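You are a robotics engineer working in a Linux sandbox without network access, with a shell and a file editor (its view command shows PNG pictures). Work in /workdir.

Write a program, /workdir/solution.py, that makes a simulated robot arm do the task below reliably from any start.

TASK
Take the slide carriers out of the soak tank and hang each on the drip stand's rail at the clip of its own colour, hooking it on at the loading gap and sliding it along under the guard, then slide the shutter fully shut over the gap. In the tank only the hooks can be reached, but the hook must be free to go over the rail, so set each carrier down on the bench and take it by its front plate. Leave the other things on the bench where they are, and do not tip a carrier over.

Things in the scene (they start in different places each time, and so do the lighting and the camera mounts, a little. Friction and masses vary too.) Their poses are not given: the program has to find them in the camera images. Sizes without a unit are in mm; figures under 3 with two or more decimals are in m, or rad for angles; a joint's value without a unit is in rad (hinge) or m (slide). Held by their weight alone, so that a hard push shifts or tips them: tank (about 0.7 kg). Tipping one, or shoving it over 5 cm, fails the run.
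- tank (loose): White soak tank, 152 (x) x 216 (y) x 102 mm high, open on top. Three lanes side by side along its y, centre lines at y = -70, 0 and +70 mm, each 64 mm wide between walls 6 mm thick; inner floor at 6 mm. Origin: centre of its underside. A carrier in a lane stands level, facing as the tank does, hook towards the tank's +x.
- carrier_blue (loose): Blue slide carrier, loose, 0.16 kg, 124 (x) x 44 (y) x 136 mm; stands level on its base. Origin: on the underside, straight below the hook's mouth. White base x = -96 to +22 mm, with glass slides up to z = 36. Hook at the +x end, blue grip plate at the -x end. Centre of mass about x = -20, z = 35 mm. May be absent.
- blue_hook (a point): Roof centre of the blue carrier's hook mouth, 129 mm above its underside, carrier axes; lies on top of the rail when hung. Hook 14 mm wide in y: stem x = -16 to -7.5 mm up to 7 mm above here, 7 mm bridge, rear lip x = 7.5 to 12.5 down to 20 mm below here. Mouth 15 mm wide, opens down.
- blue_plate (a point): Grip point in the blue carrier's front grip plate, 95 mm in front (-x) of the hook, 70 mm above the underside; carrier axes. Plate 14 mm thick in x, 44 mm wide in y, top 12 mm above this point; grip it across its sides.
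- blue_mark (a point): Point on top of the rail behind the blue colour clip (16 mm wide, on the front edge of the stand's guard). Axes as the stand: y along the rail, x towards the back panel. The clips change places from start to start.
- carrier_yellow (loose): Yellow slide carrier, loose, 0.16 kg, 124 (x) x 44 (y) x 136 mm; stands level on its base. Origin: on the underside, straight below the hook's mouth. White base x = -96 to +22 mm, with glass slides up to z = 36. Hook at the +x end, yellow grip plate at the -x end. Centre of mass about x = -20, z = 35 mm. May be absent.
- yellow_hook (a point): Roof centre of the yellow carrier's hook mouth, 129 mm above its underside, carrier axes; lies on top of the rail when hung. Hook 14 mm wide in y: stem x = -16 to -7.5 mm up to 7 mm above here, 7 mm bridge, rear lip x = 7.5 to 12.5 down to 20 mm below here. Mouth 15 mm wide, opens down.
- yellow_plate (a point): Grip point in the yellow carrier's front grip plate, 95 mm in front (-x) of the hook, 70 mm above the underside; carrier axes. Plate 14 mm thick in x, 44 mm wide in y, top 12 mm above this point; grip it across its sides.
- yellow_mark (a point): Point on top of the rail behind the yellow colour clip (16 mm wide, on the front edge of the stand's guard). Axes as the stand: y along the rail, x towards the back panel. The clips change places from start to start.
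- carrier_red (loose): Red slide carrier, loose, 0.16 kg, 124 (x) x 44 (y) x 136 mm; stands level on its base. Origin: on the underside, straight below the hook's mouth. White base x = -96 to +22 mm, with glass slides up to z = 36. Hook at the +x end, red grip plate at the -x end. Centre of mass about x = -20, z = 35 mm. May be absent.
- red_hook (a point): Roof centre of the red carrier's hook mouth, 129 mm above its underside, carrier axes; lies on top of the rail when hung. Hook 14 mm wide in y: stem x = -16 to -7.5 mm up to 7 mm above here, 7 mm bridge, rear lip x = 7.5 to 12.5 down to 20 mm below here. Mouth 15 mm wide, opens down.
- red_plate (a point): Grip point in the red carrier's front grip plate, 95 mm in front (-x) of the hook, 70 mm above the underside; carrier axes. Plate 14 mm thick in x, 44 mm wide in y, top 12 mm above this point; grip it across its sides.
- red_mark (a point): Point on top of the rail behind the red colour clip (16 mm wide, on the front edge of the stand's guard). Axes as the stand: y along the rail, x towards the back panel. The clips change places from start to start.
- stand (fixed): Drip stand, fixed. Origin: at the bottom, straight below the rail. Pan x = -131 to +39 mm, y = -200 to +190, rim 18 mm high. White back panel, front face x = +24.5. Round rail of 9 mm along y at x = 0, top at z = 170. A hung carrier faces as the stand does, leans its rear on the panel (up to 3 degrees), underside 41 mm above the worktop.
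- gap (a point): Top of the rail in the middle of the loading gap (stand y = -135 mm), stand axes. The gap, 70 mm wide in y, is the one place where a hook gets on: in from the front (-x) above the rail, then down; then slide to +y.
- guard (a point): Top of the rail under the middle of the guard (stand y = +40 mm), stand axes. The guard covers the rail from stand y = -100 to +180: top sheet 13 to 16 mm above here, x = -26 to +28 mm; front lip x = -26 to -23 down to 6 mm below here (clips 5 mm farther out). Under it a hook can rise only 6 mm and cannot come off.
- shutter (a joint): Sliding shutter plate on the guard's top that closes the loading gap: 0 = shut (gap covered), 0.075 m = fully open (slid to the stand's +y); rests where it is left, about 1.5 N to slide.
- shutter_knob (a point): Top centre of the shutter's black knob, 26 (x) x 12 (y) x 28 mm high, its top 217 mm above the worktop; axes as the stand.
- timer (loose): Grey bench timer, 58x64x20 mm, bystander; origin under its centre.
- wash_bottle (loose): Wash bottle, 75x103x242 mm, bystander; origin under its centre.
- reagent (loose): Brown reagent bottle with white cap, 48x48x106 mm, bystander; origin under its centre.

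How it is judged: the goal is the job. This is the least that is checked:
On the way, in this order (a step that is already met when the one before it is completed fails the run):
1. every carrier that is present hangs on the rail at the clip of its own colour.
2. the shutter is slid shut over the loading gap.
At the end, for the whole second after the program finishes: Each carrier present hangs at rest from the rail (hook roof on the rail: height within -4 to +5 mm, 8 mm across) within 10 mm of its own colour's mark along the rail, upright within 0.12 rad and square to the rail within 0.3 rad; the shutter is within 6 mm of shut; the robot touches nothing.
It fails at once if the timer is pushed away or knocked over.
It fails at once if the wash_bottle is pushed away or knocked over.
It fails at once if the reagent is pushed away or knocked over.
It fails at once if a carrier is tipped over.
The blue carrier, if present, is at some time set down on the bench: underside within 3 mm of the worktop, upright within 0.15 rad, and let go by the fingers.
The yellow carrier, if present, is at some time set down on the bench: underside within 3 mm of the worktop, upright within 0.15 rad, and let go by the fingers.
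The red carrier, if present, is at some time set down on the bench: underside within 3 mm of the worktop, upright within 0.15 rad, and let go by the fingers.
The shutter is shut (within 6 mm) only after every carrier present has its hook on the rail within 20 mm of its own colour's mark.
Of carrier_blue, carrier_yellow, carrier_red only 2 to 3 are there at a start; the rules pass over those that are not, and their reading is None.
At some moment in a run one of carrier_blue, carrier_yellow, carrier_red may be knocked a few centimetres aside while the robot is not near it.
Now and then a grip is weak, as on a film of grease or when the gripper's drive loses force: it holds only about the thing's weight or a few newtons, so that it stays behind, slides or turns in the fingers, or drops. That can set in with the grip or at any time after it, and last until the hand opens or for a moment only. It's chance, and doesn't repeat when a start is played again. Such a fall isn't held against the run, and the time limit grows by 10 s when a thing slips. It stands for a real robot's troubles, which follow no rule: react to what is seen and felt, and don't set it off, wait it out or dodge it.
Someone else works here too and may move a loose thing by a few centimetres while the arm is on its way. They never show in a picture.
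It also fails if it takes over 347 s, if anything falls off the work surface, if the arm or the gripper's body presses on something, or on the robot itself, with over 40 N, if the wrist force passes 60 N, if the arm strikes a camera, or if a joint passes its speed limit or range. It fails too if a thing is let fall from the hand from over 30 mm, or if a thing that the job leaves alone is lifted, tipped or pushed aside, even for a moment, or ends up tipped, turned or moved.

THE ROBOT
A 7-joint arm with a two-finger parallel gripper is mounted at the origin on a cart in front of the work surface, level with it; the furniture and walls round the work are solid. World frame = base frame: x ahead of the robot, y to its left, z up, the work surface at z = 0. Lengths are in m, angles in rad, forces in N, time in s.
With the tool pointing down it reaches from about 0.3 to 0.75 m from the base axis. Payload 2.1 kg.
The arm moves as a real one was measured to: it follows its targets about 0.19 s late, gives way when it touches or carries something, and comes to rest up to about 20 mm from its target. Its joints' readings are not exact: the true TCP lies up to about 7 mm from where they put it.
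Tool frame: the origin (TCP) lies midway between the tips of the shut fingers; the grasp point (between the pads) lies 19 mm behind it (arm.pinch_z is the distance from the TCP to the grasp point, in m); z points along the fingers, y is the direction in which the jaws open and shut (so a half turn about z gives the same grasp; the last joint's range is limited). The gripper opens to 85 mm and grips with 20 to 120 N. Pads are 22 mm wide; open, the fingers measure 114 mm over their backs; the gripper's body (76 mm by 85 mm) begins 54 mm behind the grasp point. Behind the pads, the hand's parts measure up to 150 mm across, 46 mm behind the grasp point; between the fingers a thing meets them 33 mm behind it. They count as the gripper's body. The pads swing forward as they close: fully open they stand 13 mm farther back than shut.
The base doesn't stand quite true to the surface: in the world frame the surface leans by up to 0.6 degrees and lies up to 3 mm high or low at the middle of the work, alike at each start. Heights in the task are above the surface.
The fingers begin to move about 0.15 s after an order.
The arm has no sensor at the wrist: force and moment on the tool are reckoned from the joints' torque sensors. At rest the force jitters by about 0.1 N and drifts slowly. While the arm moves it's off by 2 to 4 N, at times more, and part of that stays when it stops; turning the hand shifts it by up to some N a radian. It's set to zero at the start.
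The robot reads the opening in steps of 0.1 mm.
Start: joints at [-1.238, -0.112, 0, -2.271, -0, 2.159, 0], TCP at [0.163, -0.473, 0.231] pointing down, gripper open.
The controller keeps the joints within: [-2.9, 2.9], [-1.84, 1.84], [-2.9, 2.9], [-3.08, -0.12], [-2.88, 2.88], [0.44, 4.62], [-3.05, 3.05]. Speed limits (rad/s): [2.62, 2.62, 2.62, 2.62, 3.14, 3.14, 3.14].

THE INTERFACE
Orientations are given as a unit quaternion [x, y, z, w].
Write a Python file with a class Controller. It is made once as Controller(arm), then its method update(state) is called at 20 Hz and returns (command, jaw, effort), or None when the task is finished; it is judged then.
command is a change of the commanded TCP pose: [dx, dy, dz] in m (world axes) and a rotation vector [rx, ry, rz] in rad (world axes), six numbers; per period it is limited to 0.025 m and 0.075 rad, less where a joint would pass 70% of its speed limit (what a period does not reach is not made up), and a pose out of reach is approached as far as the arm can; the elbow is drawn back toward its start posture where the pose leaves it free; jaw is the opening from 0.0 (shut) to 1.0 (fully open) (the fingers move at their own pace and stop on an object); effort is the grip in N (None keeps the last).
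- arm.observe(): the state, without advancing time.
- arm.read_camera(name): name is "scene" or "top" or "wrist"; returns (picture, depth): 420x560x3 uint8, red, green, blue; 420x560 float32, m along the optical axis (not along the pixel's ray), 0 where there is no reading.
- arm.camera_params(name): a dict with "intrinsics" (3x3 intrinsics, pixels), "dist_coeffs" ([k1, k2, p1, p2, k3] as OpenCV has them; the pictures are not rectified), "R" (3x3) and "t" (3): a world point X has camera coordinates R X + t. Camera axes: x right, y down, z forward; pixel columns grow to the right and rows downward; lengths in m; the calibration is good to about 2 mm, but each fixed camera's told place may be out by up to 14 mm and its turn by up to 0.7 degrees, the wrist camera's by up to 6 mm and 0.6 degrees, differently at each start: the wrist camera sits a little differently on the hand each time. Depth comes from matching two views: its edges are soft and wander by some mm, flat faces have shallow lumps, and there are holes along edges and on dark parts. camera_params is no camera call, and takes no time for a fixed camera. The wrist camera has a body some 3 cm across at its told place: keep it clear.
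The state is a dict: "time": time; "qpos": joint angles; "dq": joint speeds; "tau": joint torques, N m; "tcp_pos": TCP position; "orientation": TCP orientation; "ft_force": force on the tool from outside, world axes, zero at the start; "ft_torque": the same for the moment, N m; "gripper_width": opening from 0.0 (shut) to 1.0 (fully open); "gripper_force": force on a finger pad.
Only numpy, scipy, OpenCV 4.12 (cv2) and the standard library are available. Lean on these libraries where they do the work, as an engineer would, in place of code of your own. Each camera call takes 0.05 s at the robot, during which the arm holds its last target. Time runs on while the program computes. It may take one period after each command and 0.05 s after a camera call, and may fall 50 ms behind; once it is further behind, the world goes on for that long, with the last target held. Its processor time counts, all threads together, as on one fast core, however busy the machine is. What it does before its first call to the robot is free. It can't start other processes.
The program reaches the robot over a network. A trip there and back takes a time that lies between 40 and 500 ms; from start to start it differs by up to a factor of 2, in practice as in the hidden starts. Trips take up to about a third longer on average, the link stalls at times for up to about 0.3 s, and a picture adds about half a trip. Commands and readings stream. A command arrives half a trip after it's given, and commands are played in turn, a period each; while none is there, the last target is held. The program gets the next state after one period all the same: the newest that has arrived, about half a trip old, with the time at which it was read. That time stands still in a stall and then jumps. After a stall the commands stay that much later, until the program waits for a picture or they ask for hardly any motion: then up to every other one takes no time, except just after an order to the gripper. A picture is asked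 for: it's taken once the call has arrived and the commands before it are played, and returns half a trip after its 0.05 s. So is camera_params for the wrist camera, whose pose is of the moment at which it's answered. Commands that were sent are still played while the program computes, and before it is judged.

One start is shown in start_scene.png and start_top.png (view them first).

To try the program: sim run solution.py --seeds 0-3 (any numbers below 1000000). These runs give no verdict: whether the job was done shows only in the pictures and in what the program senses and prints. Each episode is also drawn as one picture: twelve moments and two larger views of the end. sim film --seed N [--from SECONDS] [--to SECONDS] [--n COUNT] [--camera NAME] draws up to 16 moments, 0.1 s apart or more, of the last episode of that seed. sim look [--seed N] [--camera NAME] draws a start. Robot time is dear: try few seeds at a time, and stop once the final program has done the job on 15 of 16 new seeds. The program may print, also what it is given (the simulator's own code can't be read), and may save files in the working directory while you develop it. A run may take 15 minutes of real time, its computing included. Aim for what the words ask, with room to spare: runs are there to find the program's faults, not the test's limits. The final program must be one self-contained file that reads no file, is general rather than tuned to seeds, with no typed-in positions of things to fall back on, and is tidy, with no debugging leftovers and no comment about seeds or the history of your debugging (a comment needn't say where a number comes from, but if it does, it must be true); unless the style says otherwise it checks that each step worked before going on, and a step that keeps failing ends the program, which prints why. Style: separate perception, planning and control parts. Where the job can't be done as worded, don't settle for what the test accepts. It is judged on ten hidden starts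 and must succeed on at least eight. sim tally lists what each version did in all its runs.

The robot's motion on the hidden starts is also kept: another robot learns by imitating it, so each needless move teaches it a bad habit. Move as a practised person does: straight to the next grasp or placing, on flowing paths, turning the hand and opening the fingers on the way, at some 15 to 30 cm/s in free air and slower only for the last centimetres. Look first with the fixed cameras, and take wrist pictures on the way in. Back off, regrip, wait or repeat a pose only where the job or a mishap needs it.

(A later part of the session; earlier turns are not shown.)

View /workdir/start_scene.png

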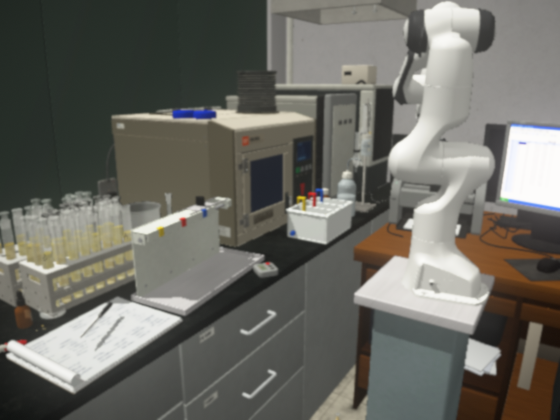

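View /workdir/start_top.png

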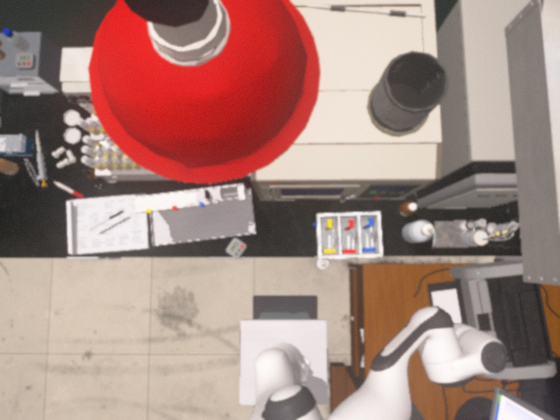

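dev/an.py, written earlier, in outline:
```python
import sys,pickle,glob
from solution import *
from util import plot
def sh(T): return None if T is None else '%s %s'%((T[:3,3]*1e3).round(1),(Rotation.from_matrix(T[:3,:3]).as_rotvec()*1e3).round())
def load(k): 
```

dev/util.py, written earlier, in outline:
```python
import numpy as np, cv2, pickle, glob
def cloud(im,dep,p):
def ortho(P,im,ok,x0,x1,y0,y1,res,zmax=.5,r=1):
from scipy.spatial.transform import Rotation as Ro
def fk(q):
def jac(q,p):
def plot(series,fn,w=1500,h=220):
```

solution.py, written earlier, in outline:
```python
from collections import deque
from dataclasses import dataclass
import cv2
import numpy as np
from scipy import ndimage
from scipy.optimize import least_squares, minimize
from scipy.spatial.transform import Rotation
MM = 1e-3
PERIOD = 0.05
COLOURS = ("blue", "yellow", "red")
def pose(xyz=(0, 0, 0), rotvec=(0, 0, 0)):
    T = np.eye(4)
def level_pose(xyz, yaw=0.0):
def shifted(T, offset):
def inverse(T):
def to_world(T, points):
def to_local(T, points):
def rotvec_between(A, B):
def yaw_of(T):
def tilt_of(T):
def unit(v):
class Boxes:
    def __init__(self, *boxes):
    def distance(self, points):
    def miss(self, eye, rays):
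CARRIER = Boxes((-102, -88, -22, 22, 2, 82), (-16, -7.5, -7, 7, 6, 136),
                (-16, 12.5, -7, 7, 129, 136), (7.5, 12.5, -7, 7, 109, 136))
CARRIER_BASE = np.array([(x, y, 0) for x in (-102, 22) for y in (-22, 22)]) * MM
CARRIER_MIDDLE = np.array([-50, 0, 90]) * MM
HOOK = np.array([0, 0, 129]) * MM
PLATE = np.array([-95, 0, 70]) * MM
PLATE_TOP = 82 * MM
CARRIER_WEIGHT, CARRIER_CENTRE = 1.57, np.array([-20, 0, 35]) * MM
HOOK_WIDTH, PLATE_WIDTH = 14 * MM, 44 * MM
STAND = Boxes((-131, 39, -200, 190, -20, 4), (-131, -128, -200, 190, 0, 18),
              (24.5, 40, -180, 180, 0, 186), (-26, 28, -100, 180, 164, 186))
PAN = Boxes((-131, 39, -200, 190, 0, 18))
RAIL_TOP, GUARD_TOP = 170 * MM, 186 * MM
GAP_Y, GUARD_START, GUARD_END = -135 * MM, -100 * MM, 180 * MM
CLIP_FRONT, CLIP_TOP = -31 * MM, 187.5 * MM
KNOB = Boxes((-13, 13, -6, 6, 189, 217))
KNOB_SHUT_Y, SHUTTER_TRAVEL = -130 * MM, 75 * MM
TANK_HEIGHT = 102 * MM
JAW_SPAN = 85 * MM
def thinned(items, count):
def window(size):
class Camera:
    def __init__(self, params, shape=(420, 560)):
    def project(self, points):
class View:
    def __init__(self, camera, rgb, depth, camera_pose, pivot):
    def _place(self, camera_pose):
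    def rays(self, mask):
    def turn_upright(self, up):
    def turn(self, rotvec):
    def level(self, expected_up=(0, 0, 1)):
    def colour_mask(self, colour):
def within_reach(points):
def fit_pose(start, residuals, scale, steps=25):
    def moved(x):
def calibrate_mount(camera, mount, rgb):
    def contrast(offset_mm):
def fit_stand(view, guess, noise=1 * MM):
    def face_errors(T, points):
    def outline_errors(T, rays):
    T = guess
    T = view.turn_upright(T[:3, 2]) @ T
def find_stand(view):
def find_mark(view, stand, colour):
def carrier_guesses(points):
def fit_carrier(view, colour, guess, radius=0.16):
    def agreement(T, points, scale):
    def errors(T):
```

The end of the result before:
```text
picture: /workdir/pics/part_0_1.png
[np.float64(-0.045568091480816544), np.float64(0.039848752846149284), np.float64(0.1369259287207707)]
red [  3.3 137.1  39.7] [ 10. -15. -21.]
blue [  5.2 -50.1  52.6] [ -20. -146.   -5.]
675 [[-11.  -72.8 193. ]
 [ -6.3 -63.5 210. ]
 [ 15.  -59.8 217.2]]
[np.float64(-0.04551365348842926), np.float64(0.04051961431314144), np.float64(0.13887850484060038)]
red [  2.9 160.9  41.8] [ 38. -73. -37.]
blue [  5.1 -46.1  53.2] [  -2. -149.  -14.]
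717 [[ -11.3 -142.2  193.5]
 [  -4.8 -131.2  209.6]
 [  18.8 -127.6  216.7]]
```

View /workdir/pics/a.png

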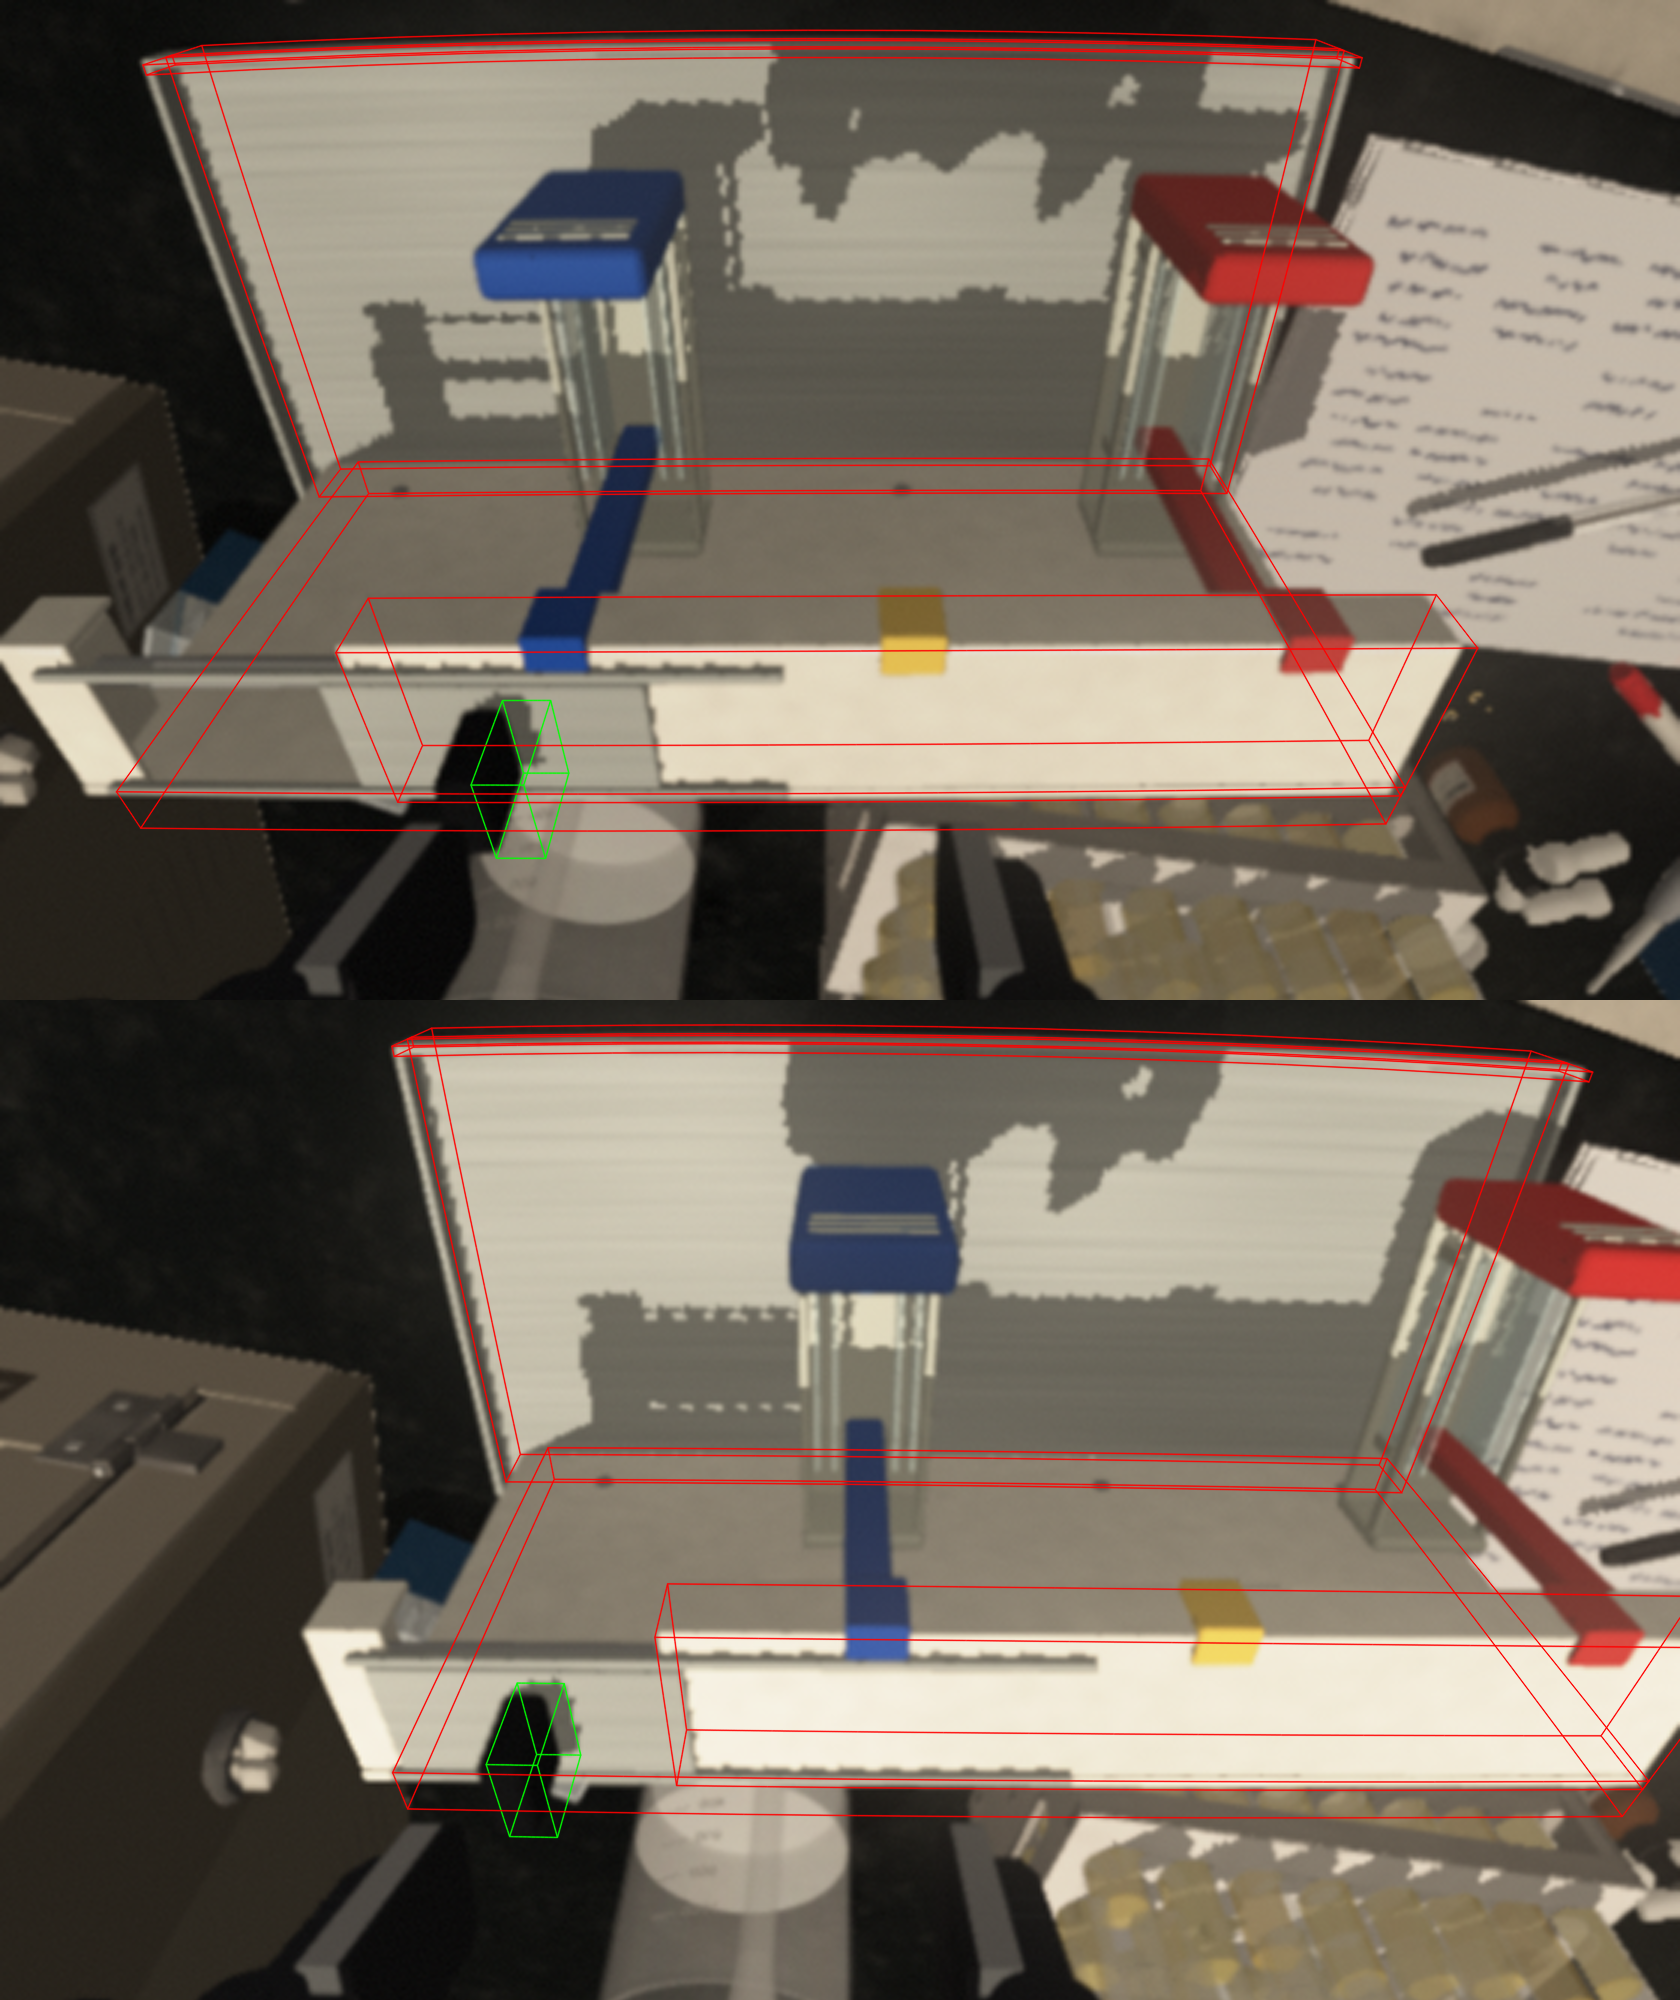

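```bash
cd /workdir/dev; cat > t5.py <<'E'
from an import *
from util import jac,fk
import solution
L=load(sys.argv[1]);S=L['states'];t=[s[0]['time'] for s in S]
T=np.array([jac(s[0]['qpos'],s[0]['tcp_pos']).T@np.r_[s[0]['ft_force'],s[0]['ft_torque']] for s in S])
dq=np.array([s[0]['dq'] for s in S])
plot([(str(j+1),t,T[:,j].clip(*np.percentile(T[:,j],[.5,99.5]))) for j in(1,3,4,5,6)]+[('dq6',t,dq[:,5]),('w',t,[s[0]['gripper_force'] for s in S])],'../pics/a.png',w=1900)
old=solution.fit_pose
def fp(*a):
    r=old(*a);print('  ',sh(a[0]),'->',sh(r));return r
solution.fit_pose=fp
for f in L['fits']:
    if f['name']=='fit_stand' and f['r'] is None:
        v=view(L,f['pic'],f['before']);v.level();print(v.bench_grey,len(v.bench),fit_stand(v,*f['args']))
E
python3 t5.py 075556
```

View /workdir/pics/a.png

```text
   [560.3 321.2   0. ] [ -0.   0. 208.] -> [551.9 331.6   4.6] [  3.  -6. 265.]
   [551.9 331.6   4.6] [  3.  -6. 265.] -> [552.4 331.6   4.6] [  5.  -3. 264.]
30.0 467 None
   [567.7 326.8   5.3] [  0.   0. 208.] -> [564.7 325.5   4.6] [  4.  -6. 223.]
   [564.7 325.5   4.6] [  4.  -6. 223.] -> [565.4 325.4   4.6] [  5.  -3. 221.]
30.0 467 None
```

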